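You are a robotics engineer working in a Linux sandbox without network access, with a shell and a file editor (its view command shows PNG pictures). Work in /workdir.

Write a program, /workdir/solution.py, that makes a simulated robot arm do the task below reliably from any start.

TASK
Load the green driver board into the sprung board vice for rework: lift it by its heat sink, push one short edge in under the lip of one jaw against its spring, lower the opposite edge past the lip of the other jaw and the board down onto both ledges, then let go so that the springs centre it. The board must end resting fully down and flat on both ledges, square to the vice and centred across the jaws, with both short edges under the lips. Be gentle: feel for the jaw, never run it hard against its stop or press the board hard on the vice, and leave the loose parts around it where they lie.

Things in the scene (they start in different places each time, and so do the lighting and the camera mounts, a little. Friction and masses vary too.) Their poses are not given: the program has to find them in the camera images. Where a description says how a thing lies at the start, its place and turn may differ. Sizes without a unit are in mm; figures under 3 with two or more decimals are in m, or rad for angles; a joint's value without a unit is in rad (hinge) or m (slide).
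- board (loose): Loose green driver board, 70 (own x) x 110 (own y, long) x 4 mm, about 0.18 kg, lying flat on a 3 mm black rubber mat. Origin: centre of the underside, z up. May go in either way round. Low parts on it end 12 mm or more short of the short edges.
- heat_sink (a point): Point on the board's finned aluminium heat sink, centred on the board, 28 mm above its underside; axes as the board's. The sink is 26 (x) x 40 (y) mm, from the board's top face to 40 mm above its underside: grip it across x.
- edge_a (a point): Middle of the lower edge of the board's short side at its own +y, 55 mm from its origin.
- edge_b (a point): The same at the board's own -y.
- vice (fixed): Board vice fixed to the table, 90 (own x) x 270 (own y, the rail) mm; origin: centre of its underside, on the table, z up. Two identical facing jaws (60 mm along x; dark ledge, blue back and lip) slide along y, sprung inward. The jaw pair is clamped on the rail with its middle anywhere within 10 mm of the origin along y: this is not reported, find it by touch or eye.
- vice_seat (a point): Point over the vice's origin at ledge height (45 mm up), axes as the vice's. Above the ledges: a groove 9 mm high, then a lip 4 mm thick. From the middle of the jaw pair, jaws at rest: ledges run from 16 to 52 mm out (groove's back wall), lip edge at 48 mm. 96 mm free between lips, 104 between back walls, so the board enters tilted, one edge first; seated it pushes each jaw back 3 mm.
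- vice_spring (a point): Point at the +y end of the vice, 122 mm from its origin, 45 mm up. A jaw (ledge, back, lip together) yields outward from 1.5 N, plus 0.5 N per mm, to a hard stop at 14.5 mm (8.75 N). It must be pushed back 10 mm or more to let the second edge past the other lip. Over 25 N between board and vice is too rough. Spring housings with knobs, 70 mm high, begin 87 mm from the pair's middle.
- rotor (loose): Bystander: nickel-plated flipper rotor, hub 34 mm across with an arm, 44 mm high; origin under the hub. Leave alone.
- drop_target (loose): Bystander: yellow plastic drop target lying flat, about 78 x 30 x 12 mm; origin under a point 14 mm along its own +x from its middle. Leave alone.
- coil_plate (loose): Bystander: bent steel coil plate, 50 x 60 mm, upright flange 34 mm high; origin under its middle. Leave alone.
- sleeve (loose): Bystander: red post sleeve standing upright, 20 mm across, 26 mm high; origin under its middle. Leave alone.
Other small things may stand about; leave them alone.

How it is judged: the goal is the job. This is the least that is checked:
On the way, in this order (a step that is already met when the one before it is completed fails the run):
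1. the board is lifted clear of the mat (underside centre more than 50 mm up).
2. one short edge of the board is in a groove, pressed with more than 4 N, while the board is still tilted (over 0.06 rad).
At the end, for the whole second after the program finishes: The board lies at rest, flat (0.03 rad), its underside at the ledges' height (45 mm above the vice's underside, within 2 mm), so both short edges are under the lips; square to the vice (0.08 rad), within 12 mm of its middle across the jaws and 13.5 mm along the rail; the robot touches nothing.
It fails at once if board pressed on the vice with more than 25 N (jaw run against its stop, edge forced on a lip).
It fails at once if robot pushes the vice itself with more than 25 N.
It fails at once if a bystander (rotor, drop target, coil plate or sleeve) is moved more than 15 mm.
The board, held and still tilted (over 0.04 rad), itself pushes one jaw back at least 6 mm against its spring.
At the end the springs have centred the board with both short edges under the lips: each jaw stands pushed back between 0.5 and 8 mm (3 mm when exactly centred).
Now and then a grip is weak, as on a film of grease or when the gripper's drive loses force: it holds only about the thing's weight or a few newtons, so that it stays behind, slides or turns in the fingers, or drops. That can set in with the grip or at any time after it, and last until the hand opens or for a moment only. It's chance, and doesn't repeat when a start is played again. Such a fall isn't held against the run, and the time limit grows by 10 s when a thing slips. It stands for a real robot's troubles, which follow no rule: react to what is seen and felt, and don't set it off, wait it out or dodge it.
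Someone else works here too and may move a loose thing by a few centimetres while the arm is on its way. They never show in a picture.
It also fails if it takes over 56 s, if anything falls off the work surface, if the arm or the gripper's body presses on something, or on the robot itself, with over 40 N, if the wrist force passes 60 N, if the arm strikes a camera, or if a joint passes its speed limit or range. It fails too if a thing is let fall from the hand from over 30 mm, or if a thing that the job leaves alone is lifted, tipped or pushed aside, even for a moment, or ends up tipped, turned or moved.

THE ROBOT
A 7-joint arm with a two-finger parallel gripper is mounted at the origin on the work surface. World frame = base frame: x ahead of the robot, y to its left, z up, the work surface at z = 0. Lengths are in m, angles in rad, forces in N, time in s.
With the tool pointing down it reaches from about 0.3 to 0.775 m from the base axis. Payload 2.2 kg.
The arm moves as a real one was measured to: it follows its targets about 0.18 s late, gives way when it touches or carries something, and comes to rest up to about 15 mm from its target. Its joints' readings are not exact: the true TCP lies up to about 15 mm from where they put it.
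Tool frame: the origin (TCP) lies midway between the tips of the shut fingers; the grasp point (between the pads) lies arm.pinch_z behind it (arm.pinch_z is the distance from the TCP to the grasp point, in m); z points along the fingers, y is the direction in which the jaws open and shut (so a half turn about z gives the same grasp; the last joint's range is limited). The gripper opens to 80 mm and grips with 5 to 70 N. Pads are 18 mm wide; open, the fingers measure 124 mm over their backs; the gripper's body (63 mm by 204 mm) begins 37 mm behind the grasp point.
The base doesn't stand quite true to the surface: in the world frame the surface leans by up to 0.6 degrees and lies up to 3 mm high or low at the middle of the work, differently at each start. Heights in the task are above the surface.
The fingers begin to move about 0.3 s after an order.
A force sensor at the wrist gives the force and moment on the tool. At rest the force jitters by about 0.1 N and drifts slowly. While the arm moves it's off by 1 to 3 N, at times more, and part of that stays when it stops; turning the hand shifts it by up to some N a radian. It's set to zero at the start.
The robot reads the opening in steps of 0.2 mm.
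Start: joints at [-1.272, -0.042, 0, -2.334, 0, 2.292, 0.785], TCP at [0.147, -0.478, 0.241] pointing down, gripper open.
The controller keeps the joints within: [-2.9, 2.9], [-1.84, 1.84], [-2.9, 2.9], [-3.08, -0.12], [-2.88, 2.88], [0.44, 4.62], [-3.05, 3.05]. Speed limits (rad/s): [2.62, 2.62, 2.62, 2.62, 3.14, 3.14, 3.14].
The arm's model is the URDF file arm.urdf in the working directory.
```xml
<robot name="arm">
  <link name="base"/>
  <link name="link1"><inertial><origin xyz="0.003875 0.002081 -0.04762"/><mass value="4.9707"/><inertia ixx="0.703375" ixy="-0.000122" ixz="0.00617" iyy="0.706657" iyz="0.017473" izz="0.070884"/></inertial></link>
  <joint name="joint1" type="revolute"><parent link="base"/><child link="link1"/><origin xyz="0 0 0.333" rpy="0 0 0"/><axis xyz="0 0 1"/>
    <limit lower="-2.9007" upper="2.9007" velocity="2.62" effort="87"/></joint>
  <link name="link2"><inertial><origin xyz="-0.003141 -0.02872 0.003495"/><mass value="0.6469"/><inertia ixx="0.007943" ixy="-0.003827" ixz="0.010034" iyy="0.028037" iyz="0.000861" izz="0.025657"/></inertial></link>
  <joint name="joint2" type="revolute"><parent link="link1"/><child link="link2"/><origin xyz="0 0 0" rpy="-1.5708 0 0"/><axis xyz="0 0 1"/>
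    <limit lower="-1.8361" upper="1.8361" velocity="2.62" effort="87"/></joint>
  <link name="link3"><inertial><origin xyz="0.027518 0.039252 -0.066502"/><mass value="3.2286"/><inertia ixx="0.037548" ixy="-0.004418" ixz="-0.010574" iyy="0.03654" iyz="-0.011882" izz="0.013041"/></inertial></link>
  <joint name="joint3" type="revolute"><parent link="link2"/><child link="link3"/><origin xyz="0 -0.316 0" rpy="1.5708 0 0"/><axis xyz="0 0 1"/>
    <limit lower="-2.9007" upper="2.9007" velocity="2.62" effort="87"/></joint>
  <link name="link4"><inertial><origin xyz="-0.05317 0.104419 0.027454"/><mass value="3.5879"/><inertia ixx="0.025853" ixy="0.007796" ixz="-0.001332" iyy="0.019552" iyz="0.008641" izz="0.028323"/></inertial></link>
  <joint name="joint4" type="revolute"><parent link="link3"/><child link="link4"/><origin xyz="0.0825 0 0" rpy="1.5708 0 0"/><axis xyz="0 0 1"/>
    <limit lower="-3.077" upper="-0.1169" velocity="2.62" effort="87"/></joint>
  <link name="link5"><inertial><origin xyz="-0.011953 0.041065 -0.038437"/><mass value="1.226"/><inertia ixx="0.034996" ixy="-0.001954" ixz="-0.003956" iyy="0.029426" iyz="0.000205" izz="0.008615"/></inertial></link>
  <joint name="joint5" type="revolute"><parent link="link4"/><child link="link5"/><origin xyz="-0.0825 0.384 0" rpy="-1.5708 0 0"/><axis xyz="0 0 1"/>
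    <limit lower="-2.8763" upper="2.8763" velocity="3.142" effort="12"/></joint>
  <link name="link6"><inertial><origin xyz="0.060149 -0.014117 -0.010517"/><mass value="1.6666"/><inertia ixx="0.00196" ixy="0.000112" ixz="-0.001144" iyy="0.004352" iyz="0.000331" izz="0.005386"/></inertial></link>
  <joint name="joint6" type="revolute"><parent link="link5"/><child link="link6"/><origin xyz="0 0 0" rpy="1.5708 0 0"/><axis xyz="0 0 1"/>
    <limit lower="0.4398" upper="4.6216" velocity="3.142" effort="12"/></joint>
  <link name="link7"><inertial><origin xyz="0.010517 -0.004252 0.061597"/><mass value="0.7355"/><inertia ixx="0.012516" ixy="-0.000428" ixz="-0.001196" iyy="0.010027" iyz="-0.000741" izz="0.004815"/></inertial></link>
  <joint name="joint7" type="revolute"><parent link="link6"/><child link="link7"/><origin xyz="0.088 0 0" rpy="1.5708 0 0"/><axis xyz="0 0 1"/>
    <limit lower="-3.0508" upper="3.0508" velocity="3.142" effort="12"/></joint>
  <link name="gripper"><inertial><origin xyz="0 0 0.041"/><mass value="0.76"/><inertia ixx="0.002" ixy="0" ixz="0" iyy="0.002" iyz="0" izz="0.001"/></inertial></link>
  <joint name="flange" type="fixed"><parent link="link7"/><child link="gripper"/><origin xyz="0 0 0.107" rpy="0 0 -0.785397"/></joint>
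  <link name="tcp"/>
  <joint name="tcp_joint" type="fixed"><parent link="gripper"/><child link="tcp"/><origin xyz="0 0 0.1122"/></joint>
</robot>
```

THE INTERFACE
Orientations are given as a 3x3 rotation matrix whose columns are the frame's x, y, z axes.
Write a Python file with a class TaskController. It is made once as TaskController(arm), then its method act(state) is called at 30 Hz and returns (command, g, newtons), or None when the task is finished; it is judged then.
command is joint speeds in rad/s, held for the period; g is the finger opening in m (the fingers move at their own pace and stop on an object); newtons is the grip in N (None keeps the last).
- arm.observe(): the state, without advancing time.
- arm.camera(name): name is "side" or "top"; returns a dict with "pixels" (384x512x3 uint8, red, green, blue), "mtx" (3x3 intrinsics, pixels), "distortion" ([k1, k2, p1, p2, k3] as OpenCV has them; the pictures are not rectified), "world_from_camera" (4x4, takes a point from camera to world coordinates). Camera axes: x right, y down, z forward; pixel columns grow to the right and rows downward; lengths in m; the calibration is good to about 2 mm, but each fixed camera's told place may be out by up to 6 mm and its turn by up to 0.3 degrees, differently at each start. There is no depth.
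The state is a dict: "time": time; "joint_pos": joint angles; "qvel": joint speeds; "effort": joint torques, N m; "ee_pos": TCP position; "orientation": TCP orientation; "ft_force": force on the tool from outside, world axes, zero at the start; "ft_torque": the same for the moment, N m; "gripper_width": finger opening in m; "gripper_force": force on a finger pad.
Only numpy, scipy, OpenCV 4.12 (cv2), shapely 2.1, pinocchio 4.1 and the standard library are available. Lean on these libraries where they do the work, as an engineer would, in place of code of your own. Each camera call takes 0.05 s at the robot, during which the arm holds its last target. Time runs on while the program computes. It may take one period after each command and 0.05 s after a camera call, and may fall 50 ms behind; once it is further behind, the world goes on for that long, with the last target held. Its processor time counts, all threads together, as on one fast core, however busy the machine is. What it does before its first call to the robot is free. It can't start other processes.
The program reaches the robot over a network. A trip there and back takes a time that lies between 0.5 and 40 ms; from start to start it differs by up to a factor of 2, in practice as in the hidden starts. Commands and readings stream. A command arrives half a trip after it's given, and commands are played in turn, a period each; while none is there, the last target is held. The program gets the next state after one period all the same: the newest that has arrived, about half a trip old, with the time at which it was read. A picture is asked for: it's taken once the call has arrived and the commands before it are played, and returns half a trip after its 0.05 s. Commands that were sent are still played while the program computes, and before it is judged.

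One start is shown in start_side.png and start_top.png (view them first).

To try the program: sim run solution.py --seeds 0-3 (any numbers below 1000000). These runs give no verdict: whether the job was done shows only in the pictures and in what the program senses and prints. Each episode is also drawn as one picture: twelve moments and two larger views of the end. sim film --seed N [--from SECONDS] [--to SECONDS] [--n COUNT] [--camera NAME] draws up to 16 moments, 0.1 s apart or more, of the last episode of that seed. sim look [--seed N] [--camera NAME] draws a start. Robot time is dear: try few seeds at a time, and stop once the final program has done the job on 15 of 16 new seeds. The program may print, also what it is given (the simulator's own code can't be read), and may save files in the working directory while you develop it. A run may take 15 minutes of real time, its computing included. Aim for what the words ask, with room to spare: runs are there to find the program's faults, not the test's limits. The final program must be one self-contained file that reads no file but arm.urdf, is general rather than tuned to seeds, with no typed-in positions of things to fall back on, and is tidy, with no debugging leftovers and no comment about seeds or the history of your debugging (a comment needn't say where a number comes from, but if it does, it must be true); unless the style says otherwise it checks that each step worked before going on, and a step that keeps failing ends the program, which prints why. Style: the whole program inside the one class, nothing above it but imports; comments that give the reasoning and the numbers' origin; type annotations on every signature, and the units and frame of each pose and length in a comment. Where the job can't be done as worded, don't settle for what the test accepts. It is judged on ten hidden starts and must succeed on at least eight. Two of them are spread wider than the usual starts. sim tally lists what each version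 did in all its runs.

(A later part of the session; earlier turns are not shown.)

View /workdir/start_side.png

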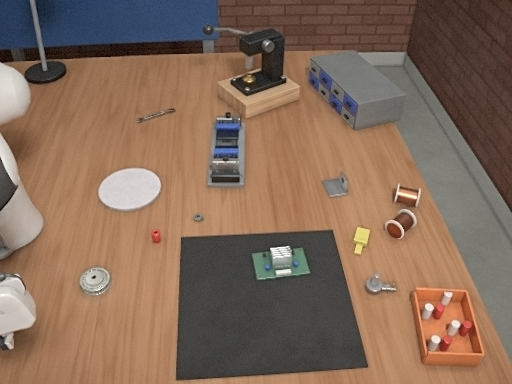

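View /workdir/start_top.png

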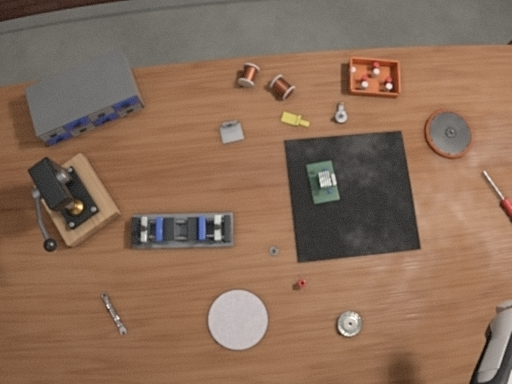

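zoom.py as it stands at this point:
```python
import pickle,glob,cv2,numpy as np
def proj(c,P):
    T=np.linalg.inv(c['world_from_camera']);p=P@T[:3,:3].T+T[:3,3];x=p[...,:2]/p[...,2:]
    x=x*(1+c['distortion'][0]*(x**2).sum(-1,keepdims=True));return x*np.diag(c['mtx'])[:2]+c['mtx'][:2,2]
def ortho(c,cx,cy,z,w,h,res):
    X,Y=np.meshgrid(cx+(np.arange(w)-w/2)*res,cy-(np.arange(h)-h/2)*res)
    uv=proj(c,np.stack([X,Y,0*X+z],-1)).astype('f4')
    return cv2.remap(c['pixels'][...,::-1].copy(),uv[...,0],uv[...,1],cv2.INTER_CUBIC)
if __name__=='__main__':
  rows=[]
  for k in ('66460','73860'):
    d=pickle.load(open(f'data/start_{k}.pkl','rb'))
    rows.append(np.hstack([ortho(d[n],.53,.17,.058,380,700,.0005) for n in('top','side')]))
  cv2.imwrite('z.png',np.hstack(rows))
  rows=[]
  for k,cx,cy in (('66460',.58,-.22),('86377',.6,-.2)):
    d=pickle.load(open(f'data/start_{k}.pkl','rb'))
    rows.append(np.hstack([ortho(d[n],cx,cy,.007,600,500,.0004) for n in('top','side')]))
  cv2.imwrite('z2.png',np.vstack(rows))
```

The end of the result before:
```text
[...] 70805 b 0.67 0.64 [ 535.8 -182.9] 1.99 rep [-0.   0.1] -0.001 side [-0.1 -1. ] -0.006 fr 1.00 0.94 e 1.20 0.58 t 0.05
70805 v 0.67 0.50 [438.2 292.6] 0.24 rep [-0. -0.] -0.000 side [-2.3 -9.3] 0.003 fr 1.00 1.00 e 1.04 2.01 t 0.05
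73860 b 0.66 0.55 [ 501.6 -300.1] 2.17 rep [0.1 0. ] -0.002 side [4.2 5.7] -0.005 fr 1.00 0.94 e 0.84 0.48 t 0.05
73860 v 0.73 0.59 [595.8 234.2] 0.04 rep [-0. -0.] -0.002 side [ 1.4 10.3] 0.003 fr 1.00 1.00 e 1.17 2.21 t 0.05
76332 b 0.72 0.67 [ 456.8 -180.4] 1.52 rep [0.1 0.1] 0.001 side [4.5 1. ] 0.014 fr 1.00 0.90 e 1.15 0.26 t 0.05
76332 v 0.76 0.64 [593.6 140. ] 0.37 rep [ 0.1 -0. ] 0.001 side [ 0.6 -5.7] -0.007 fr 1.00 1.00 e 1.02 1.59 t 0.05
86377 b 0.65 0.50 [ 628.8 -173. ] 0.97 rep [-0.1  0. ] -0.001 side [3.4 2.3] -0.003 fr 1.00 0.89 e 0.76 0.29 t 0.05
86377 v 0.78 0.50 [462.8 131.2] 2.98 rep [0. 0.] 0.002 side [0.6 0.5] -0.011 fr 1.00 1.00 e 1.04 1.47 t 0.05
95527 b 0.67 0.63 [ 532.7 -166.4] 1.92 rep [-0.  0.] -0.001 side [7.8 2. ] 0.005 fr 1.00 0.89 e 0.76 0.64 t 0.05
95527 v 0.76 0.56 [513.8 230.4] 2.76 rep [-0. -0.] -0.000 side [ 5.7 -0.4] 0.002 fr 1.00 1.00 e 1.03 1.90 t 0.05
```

```bash
cd /workdir; cat > ex1_body.py <<'E'
import pinocchio as pin, pickle
DT=1/30
class TaskController:
    def __init__(s,arm):
        s.m=pin.buildModelFromUrdf('arm.urdf');s.d=s.m.createData();s.f=s.m.getFrameId('tcp');s.arm=arm
        s.gen=s.run();s.log=[];s.pics=[];s.g=.08;s.N=70;s.q=None;s.tag=''
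    def fk(s,q):
        pin.framesForwardKinematics(s.m,s.d,q);M=s.d.oMf[s.f];return M.translation.copy(),M.rotation.copy()
    def act(s,st):
        s.st=st
        if s.q is None: s.q=st['joint_pos'].copy();s.p,s.R=s.fk(s.q)
        try: next(s.gen)
        except StopIteration:
            pickle.dump((s.log,s.pics),open('data/ex1.pkl','wb'));return None
        q=s.q.copy()
        for i in range(3):
            p,R=s.fk(q);J=pin.computeFrameJacobian(s.m,s.d,q,s.f,pin.LOCAL_WORLD_ALIGNED)
            e=np.r_[s.p-p,pin.log3(s.R@R.T)];k=[0,1,3,4,5,6];q[k]+=np.linalg.solve(J[:,k],e)
        v=np.clip((q-s.q)/DT,-2,2);s.q=s.q+v*DT
        s.log.append(dict(st,p=s.p.copy(),R=s.R.copy(),qt=s.q.copy(),tag=s.tag))
        return v,s.g,s.N
    def move(s,p,R,T,lin=False):
        p0,R0=s.p.copy(),s.R.copy();w=pin.log3(R@R0.T);n=int(T/DT)
        for i in range(1,n+1):
            u=i/n;u=u if lin else u**3*(10-15*u+6*u*u);s.p=p0+u*(p-p0);s.R=pin.exp3(u*w)@R0;yield
    def wait(s,T):
        for i in range(int(T/DT)): yield
    def pic(s): s.pics.append((s.tag,s.st,s.arm.camera('side'),s.arm.camera('top')))
    def down(s,a):
        return np.array([[np.cos(a),np.sin(a),0],[np.sin(a),-np.cos(a),0],[0,0,-1]]).T
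    def touch(s,d,F,L,v=.008):
        f0=s.st['ft_force'].copy()
        for i in range(int(L/v/DT)):
            s.p=s.p+d*v*DT;yield
            if -(s.st['ft_force']-f0)@d>F:return
    def run(s):
        s.pic();_,_,a,b=s.pics[0]
        B=[find(c,'b') for c in(a,b)];V=[find(c,'v') for c in(a,b)]
        pb=(B[0][1]+B[1][1])/2;pv=(V[0][1]+V[1][1])/2;Z=np.array([0,0,1.])
        wrap=lambda a:(a+np.pi/2)%np.pi-np.pi/2
        av=wrap(V[1][2])+np.pi/2;ab=av+wrap(B[1][2]+np.pi/2-av)
        if av>0: av-=np.pi;ab-=np.pi
        print(pb,pv,ab,av)
        s.tag='go';yield from s.move(pb+.07*Z,s.down(ab),2.5);yield from s.wait(1);s.pic()
        s.g=0;yield from s.wait(1.4);s.pic()
        for k,n in enumerate('xy'):
            s.tag='ramp'+n;e=np.eye(3)[k]
            for d in(.02,-.02):
                yield from s.move(s.p+d*e,s.R,2,True);yield from s.wait(.4)
        s.tag='touch';s.p=s.p+np.r_[(pb-s.st['ee_pos'])[:2],0];yield from s.wait(.6)
        yield from s.touch(-Z,8,.06,.012);yield from s.wait(.5);top=s.st['ee_pos'][2];print('top',top,s.p);s.pic()
        s.tag='up';yield from s.move(s.p+.03*Z,s.R,.8);s.g=.08;yield from s.wait(1.)
        s.tag='down';yield from s.move(s.p+(top-.021-s.st['ee_pos'][2])*Z,s.R,1.2);yield from s.wait(.5);s.pic()
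        print('grasp z',s.st['ee_pos'][2]-top);h=s.st['ee_pos'][2]-top+.04
        s.tag='grip';s.g=0;yield from s.wait(1.4);s.pic()
        s.tag='lift';yield from s.move(s.p+.1*Z,s.R,1);yield from s.wait(.4);s.pic()
        s.tag='carry';yield from s.move(np.r_[pv[:2],.085+h],s.down(av),2);yield from s.wait(.6);s.pic()
        u=Rz(V[1][2])[:,1];u=-u*np.sign(u[1]);ax=np.cross(Z,u)
        s.tag='tilt';T=pin.exp3(.22*ax);edge=np.r_[pv[:2],.07]+.033*u
        yield from s.move(edge+T@(-.055*u+h*Z),T@s.R,1.2);yield from s.wait(.6);s.pic()
        s.tag='ledge';yield from s.touch(-Z,4,.045,.01);yield from s.wait(.5);s.pic()
        s.tag='push';yield from s.touch(u,9,.05,.008);yield from s.wait(.5);s.pic()
        s.tag='back';yield from s.move(s.p-.03*u,s.R,3,True);yield from s.wait(.5);s.pic()
E
(sed '/^if __name__/,$d' vis.py; cat ex1_body.py) > ex1.py; sim run ex1.py --seeds 4
cat > plot.py <<'E'
import numpy as np,cv2
def plot(t,panels,fn,tags=None,W=1600,H=240):
    out=[]
    cols=[(0,0,220),(0,150,0),(220,0,0),(0,140,255),(160,0,160),(120,120,0),(0,0,0)]
    for name,Y in panels:
        Y=np.array(Y,float).reshape(len(t),-1);im=np.full((H,W,3),255,'u1');lo,hi=np.nanmin(Y),np.nanmax(Y)+1e-9
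        X=(60+(t-t[0])/(t[-1]-t[0])*(W-70)).astype(int);fy=lambda y:(H-15-(y-lo)/(hi-lo)*(H-35)).astype(int)
        st=10**np.floor(np.log10((hi-lo)/2));st=st*(2 if (hi-lo)/st>10 else 1 if (hi-lo)/st>4 else .5)
        for v in np.arange(np.ceil(lo/st),hi/st)*st:
            y=int(fy(np.array(v)));cv2.line(im,(60,y),(W,y),(220,)*3);cv2.putText(im,'%.3g'%v,(2,y+4),0,.4,(0,0,0))
        for v in range(int(t[0])+1,int(t[-1])+1):
            x=int(np.interp(v,t,X));cv2.line(im,(x,15),(x,H),(235,)*3);cv2.putText(im,str(v),(x,H-2),0,.35,(0,0,0))
        if tags:
            for i in range(1,len(t)):
                if tags[i]!=tags[i-1]:cv2.line(im,(X[i],15),(X[i],H),(150,)*3);cv2.putText(im,tags[i],(X[i],26),0,.4,(0,0,0))
        for k in range(Y.shape[1]):cv2.polylines(im,[np.c_[X,fy(Y[:,k])].astype('i4')],False,cols[k],1,cv2.LINE_AA)
        cv2.putText(im,name,(60,12),0,.45,(0,0,0));out.append(im)
    cv2.imwrite(fn,np.vstack(out))
E
python3 - <<'E'
import pickle,numpy as np,pinocchio as pin
from plot import plot
L,P=pickle.load(open('data/ex1.pkl','rb'));g=lambda k:np.array([l[k] for l in L]);t=g('time')
plot(t,[('err mm',np.clip((g('p')-g('ee_pos'))*1e3,-25,25)),('rot err',np.clip([pin.log3(l['R']@l['orientation'].T) for l in L],-.06,.06)),('q err',np.clip(g('qt')-g('joint_pos'),-.04,.04)),('F',g('ft_force')),('M',g('ft_torque')),('grip',np.c_[g('gripper_width')*1e3,g('gripper_force')])],'p.png',list(g('tag')))
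E
```

View /workdir/p.png

```text
seed 4: ran (44.83 s, 0.21 s of it while the program computed)
  peaks (forces smoothed over 0.04 s; joint_speed as a share of its limit): {'wrist_N': 9.28, 'joint_speed': 0.62}
  printed:
    [ 0.62312629 -0.22114977  0.006     ] [0.57217755 0.17307341 0.058     ] -2.8707228004664715 -1.5792208957380816
    top 0.054607702031088584 [ 0.62548133 -0.22600005  0.0404    ]
    grasp z -0.01475844213537593
seed 4 drawn, picture: /workdir/pics/film_13_4.png
1 run
```

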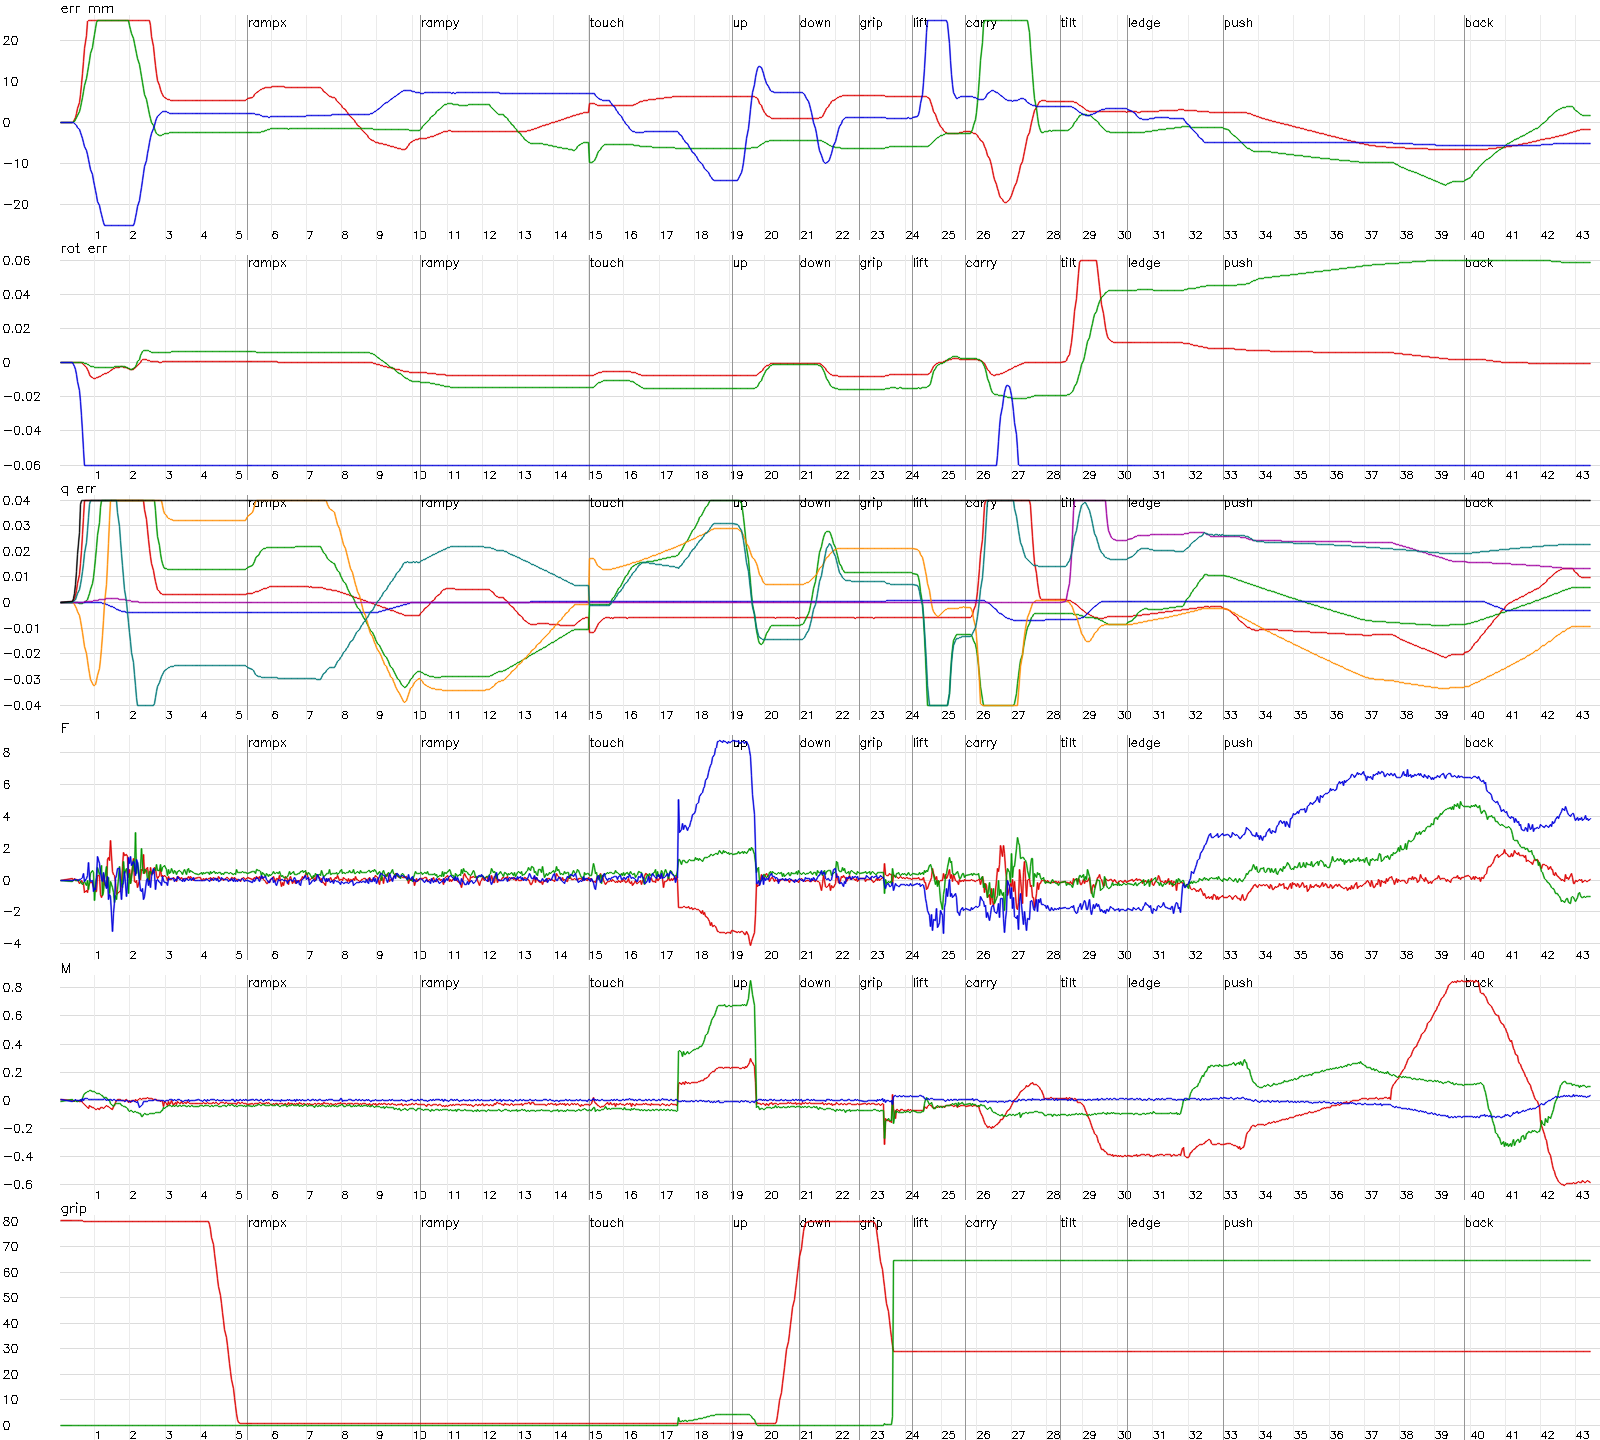

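```bash
cd /workdir; python3 - <<'E'
import pickle,numpy as np,cv2
from zoom import proj
np.set_printoptions(precision=3,suppress=True,linewidth=200)
L,P=pickle.load(open('data/ex1.pkl','rb'))
for l in L[::45]: print('%.1f'%l['time'],l['tag'],l['joint_pos'],l['qt']-l['joint_pos'],l['gripper_width'])
rows=[]
for tag,st,a,b in P[1:]:
    r=[]
    for c in(a,b):
        u=proj(c,st['ee_pos']);im=cv2.getRectSubPix(c['pixels'][...,::-1].copy(),(100,100),tuple(u.astype(float)));im=cv2.resize(im,None,fx=3.3,fy=3.3,interpolation=cv2.INTER_CUBIC)
        cv2.circle(im,(165,165),2,(0,0,255),-1);cv2.putText(im,tag,(5,20),0,.6,(0,255,255),2);r.append(im)
    rows.append(np.hstack(r))
while len(rows)%2: rows.append(rows[0]*0)
cv2.imwrite('z.png',np.vstack([np.hstack(rows[i:i+2]) for i in range(0,len(rows),2)]))
E
```

View /workdir/z.png

View /workdir/pics/film_13_4.png

```text
0.0 go [-1.272 -0.043  0.    -2.337  0.     2.292  0.785] [ 0. -0.  0. -0.  0.  0.  0.] 0.080541
1.8 go [-0.682  0.166  0.004 -2.332 -0.     2.494  2.236] [ 0.132  0.176 -0.004  0.17   0.001  0.01   0.398] 0.08007
3.3 go [-0.344  0.649  0.004 -1.797  0.     2.452  3.035] [ 0.003  0.013 -0.004  0.032 -0.    -0.025  0.281] 0.08007
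4.9 go [-0.344  0.649  0.004 -1.797 -0.     2.452  3.035] [ 0.003  0.013 -0.004  0.032 -0.    -0.025  0.281] 0.014287
6.5 rampx [-0.342  0.669  0.004 -1.761 -0.     2.434  3.035] [ 0.006  0.022 -0.004  0.046 -0.    -0.03   0.286] 0.00047099999999999996
8.0 rampx [-0.336  0.697  0.004 -1.71   0.     2.412  3.035] [ 0.004  0.009 -0.004  0.024 -0.    -0.02   0.289] 0.00047099999999999996
9.5 rampx [-0.336  0.697  0.002 -1.721 -0.     2.412  3.035] [-0.004 -0.028 -0.002 -0.033 -0.     0.01   0.282] 0.00047099999999999996
11.0 rampy [-0.335  0.684  0.    -1.744 -0.     2.412  3.035] [ 0.006 -0.029 -0.    -0.034 -0.     0.021  0.293] 0.00047099999999999996
12.5 rampy [-0.314  0.673  0.    -1.764  0.     2.421  3.035] [ 0.002 -0.027  0.    -0.031 -0.     0.02   0.309] 0.00047099999999999996
14.0 rampy [-0.324  0.673 -0.    -1.764  0.     2.421  3.035] [-0.009 -0.015  0.    -0.01  -0.     0.011  0.289] 0.00047099999999999996
15.5 touch [-0.341  0.673 -0.    -1.76   0.     2.421  3.035] [-0.006 -0.001  0.     0.013 -0.    -0.001  0.275] 0.00047099999999999996
17.0 touch [-0.341  0.689 -0.    -1.76  -0.     2.432  3.035] [-0.006  0.017  0.     0.019 -0.     0.015  0.275] 0.00047099999999999996
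18.5 touch [-0.341  0.7   -0.    -1.76  -0.     2.443  3.035] [-0.006  0.042  0.     0.029 -0.     0.03   0.275] 0.00047099999999999996
20.1 up [-0.341  0.693 -0.    -1.752 -0.     2.443  3.035] [-0.006 -0.01   0.     0.007 -0.    -0.014  0.275] 0.00047099999999999996
21.6 down [-0.341  0.694 -0.    -1.752 -0.     2.443  3.035] [-0.006  0.024  0.     0.015 -0.     0.013  0.275] 0.08007
23.2 grip [-0.341  0.73  -0.    -1.752 -0.     2.465  3.035] [-0.006  0.012  0.     0.021 -0.     0.008  0.275] 0.070807
24.8 lift [-0.341  0.716 -0.001 -1.748 -0.     2.46   3.035] [-0.006 -0.094  0.001 -0.005 -0.    -0.086  0.275] 0.028888
26.4 carry [-0.306  0.562  0.001 -1.781  0.     2.325  2.971] [ 0.078 -0.085 -0.001 -0.125 -0.     0.058  0.186] 0.028888
27.9 carry [ 0.293  0.447  0.007 -2.043 -0.     2.471  2.394] [ 0.001 -0.004 -0.007  0.001 -0.     0.014  0.264] 0.028888
29.5 tilt [ 0.293  0.455 -0.    -2.053  0.301  2.521  2.13 ] [-0.006 -0.007  0.    -0.009  0.073  0.02   0.215] 0.028888
31.1 ledge [ 0.292  0.467 -0.    -2.054  0.36   2.534  2.077] [-0.004 -0.003  0.001 -0.007  0.026  0.02   0.256] 0.028888
32.6 ledge [ 0.292  0.481 -0.    -2.054  0.375  2.551  2.064] [-0.002  0.011  0.001 -0.002  0.026  0.026  0.254] 0.028888
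34.2 push [ 0.285  0.481 -0.    -2.054  0.378  2.553  2.052] [-0.01   0.005  0.001 -0.011  0.024  0.024  0.249] 0.028888
35.7 push [ 0.267  0.481 -0.    -2.054  0.38   2.553  2.033] [-0.012 -0.002  0.001 -0.021  0.024  0.023  0.247] 0.028888
37.2 push [ 0.248  0.481 -0.    -2.055  0.382  2.553  2.013] [-0.013 -0.007  0.001 -0.03   0.024  0.021  0.246] 0.028888
38.7 push [ 0.234  0.477 -0.    -2.061  0.387  2.553  1.994] [-0.018 -0.009  0.001 -0.033  0.019  0.02   0.243] 0.028888
40.3 back [ 0.228  0.475 -0.    -2.063  0.391  2.553  1.985] [-0.013 -0.007  0.    -0.03   0.016  0.02   0.252] 0.029044999999999998
41.8 back [ 0.235  0.475  0.003 -2.064  0.391  2.553  1.985] [ 0.005  0.    -0.003 -0.019  0.014  0.022  0.278] 0.028888
43.3 back [ 0.248  0.475  0.003 -2.065  0.391  2.553  1.985] [ 0.01   0.006 -0.003 -0.009  0.013  0.023  0.297] 0.028888
```

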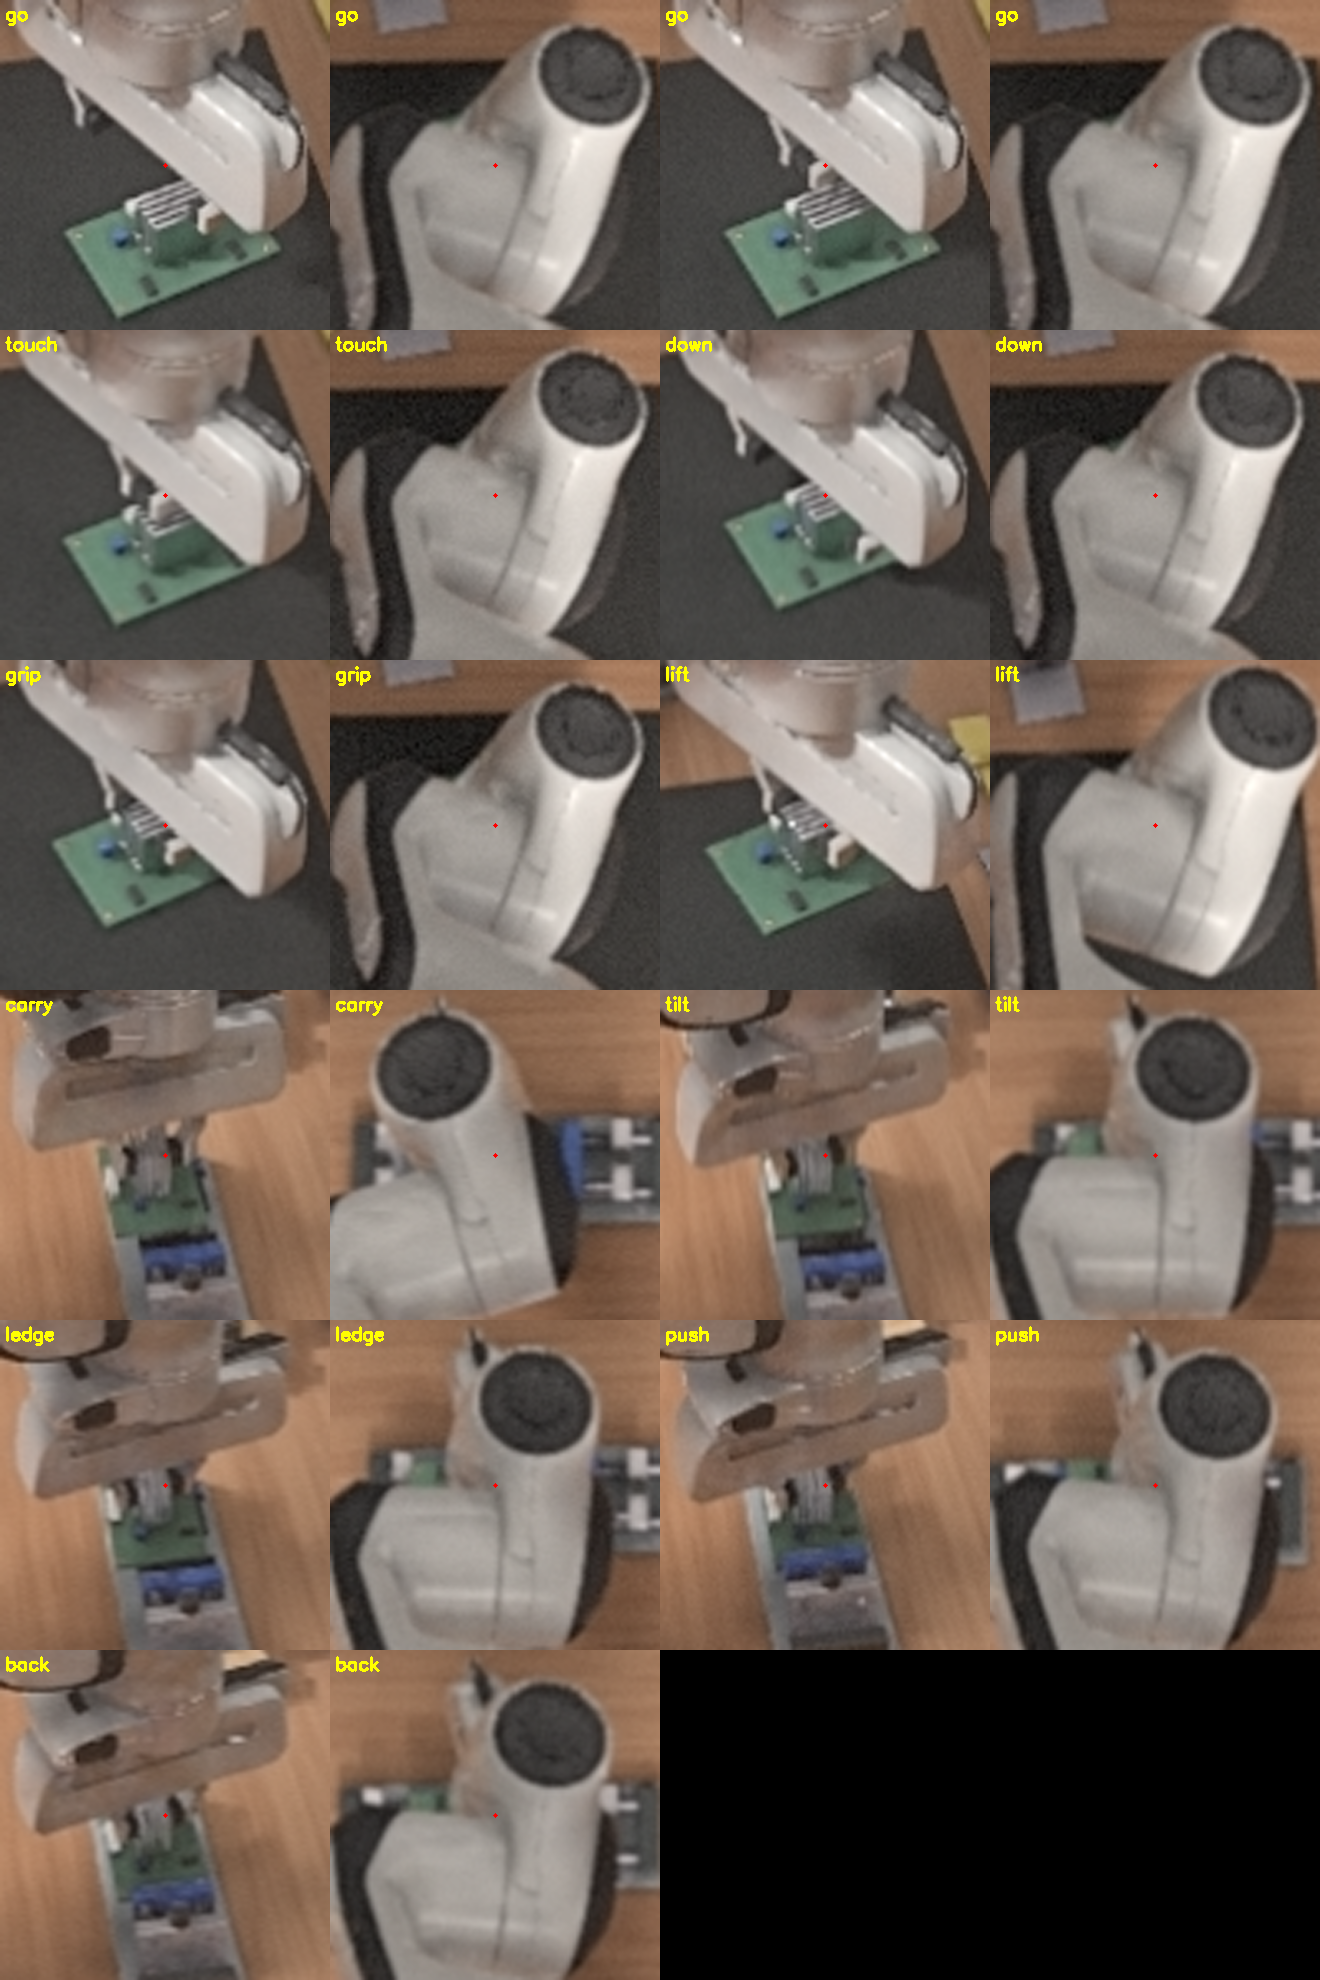

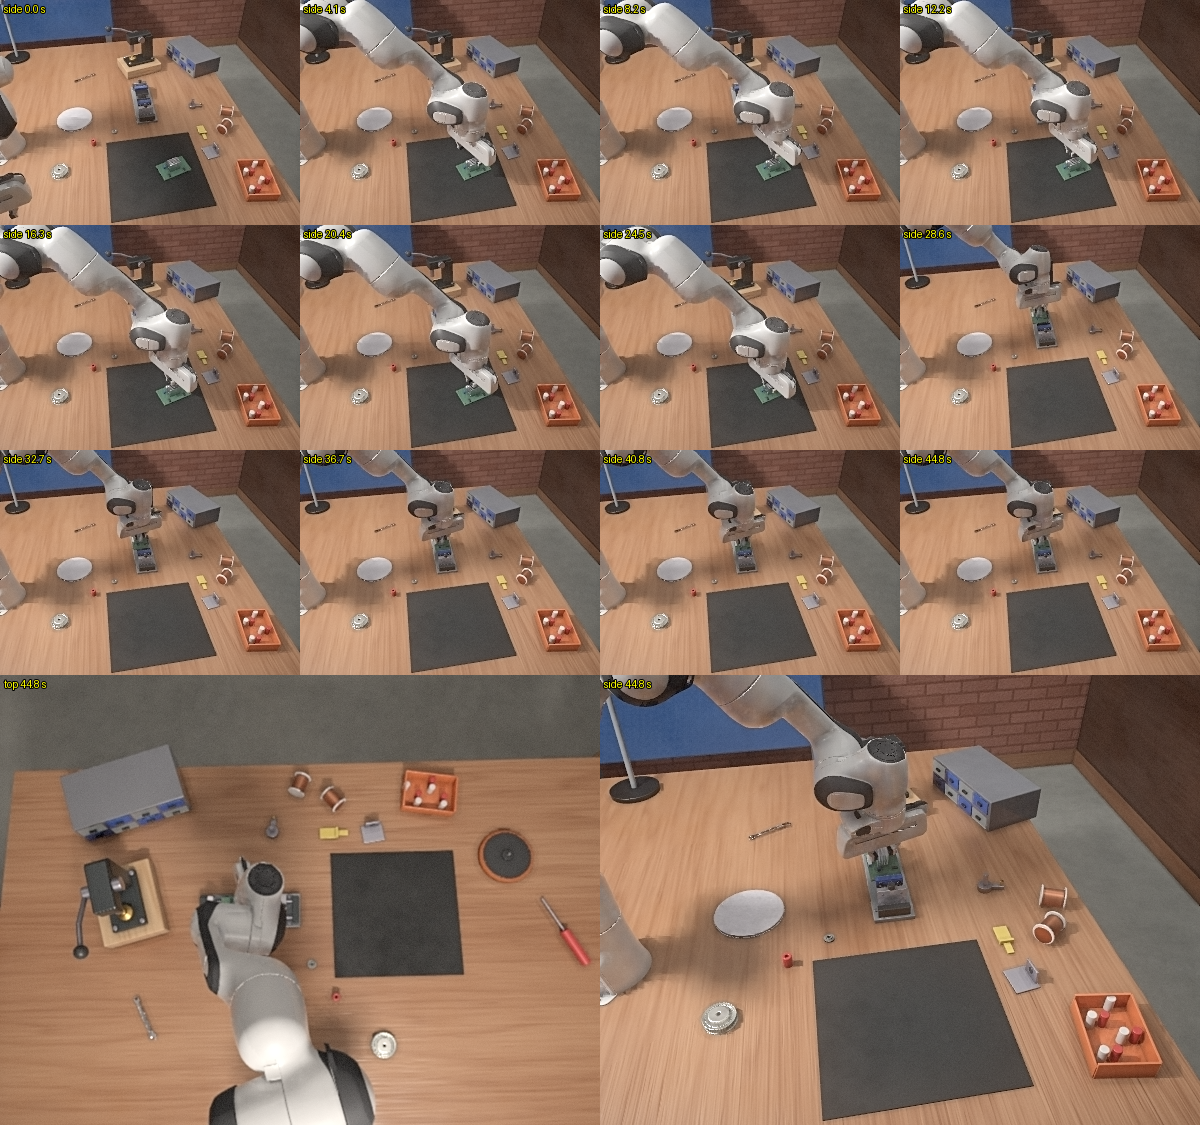

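```bash
cd /workdir; cat > ident.py <<'E'
import pickle,numpy as np,pinocchio as pin
from plot import plot
from scipy.optimize import least_squares
np.set_printoptions(precision=3,suppress=True,linewidth=200)
L,P=pickle.load(open('data/ex1.pkl','rb'));g=lambda k:np.array([l[k] for l in L]);t=g('time')
m=pin.buildModelFromUrdf('arm.urdf');d=m.createData();f=m.getFrameId('tcp')
q=g('joint_pos');qt=g('qt');v=g('qvel');qt[:,6]-=np.maximum.accumulate(np.maximum(qt[:,6]-3.05,0))
G=np.array([pin.computeGeneralizedGravity(m,d,x).copy() for x in q]);J=np.array([pin.computeFrameJacobian(m,d,x,f,pin.LOCAL_WORLD_ALIGNED) for x in q])
tau=g('effort')-G
print(np.diff(t)[:30])
for lag in (0,1,2,3,4):
    e=np.roll(qt,lag,0)-q;A=[]
    for x in(e,-v):
        for j in range(7): A.append(x*np.eye(7)[j])
        for sl in(slice(0,3),slice(3,6)): A.append(np.einsum('nki,nkj,nj->ni',J[:,sl],J[:,sl],x))
    for j in range(7):A.append(0*e+np.eye(7)[j])
    A=np.stack(A,-1)[5:];x=np.linalg.lstsq(A.reshape(-1,A.shape[-1]),tau[5:].ravel(),rcond=None)[0]
    print(lag,x,(A@x-tau[5:]).std(0))
e=np.roll(qt,2,0)-q;e[:2]=0
K=np.diag([40,30,50,25,35,25,10.])+np.einsum('nki,k,nkj->nij',J,np.array([400,400,400,15,15,15.]),J)
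tk=np.einsum('nij,nj->ni',K,e)
plot(t,[(f'j{j+1} effort-g, Ke, 30v',np.clip(np.c_[tau[:,j],tk[:,j],30*v[:,j]],-3,3)) for j in range(7)],'p.png',list(g('tag')),H=210)
E
python3 ident.py
```

View /workdir/p.png

```text
[0.342 0.033 0.033 0.033 0.033 0.033 0.033 0.033 0.033 0.033 0.033 0.033 0.033 0.033 0.033 0.033 0.033 0.033 0.033 0.033 0.033 0.033 0.033 0.033 0.033 0.033 0.033 0.033 0.033 0.033]
0 [ 16.247  37.691  32.206  20.089  34.081  29.587  14.153 307.02   -0.213   3.339   7.937  25.751   7.246   6.146   5.987   2.854  52.243  -0.149  -0.183  -0.28   -0.007   0.274   0.046   0.084
   0.039] [0.365 0.465 0.298 0.401 0.191 0.165 0.166]
1 [ 30.203  40.16   42.511  20.25   36.409  30.428  14.796 331.196   1.755   5.166   7.953   9.524   6.659   5.604   5.24    2.569  47.448   0.225  -0.086  -0.225   0.06    0.235   0.044   0.051
   0.058] [0.263 0.303 0.21  0.28  0.152 0.157 0.123]
2 [ 43.199  41.893  50.88   20.114  37.902  30.786  14.843 349.758   3.835   5.951   7.615  -7.143   5.884   4.722   4.29    2.128  40.189   0.496  -0.002  -0.176   0.112   0.199   0.046   0.023
   0.068] [0.177 0.148 0.142 0.183 0.119 0.157 0.083]
3 [ 51.677  42.807  57.991  19.761  38.55   30.937  14.583 362.253   5.263   5.378   6.923 -22.351   5.005   3.586   3.227   1.626  30.908   0.546   0.055  -0.143   0.152   0.174   0.051   0.005
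   0.071] [0.171 0.061 0.13  0.133 0.1   0.162 0.064]
4 [ 54.548  42.969  63.671  19.282  38.559  31.037  14.302 369.092   5.764   3.798   5.938 -34.583   4.092   2.311   2.108   1.125  20.2     0.408   0.084  -0.127   0.18    0.164   0.056  -0.003
   0.069] [0.241 0.17  0.171 0.152 0.095 0.167 0.074]
```

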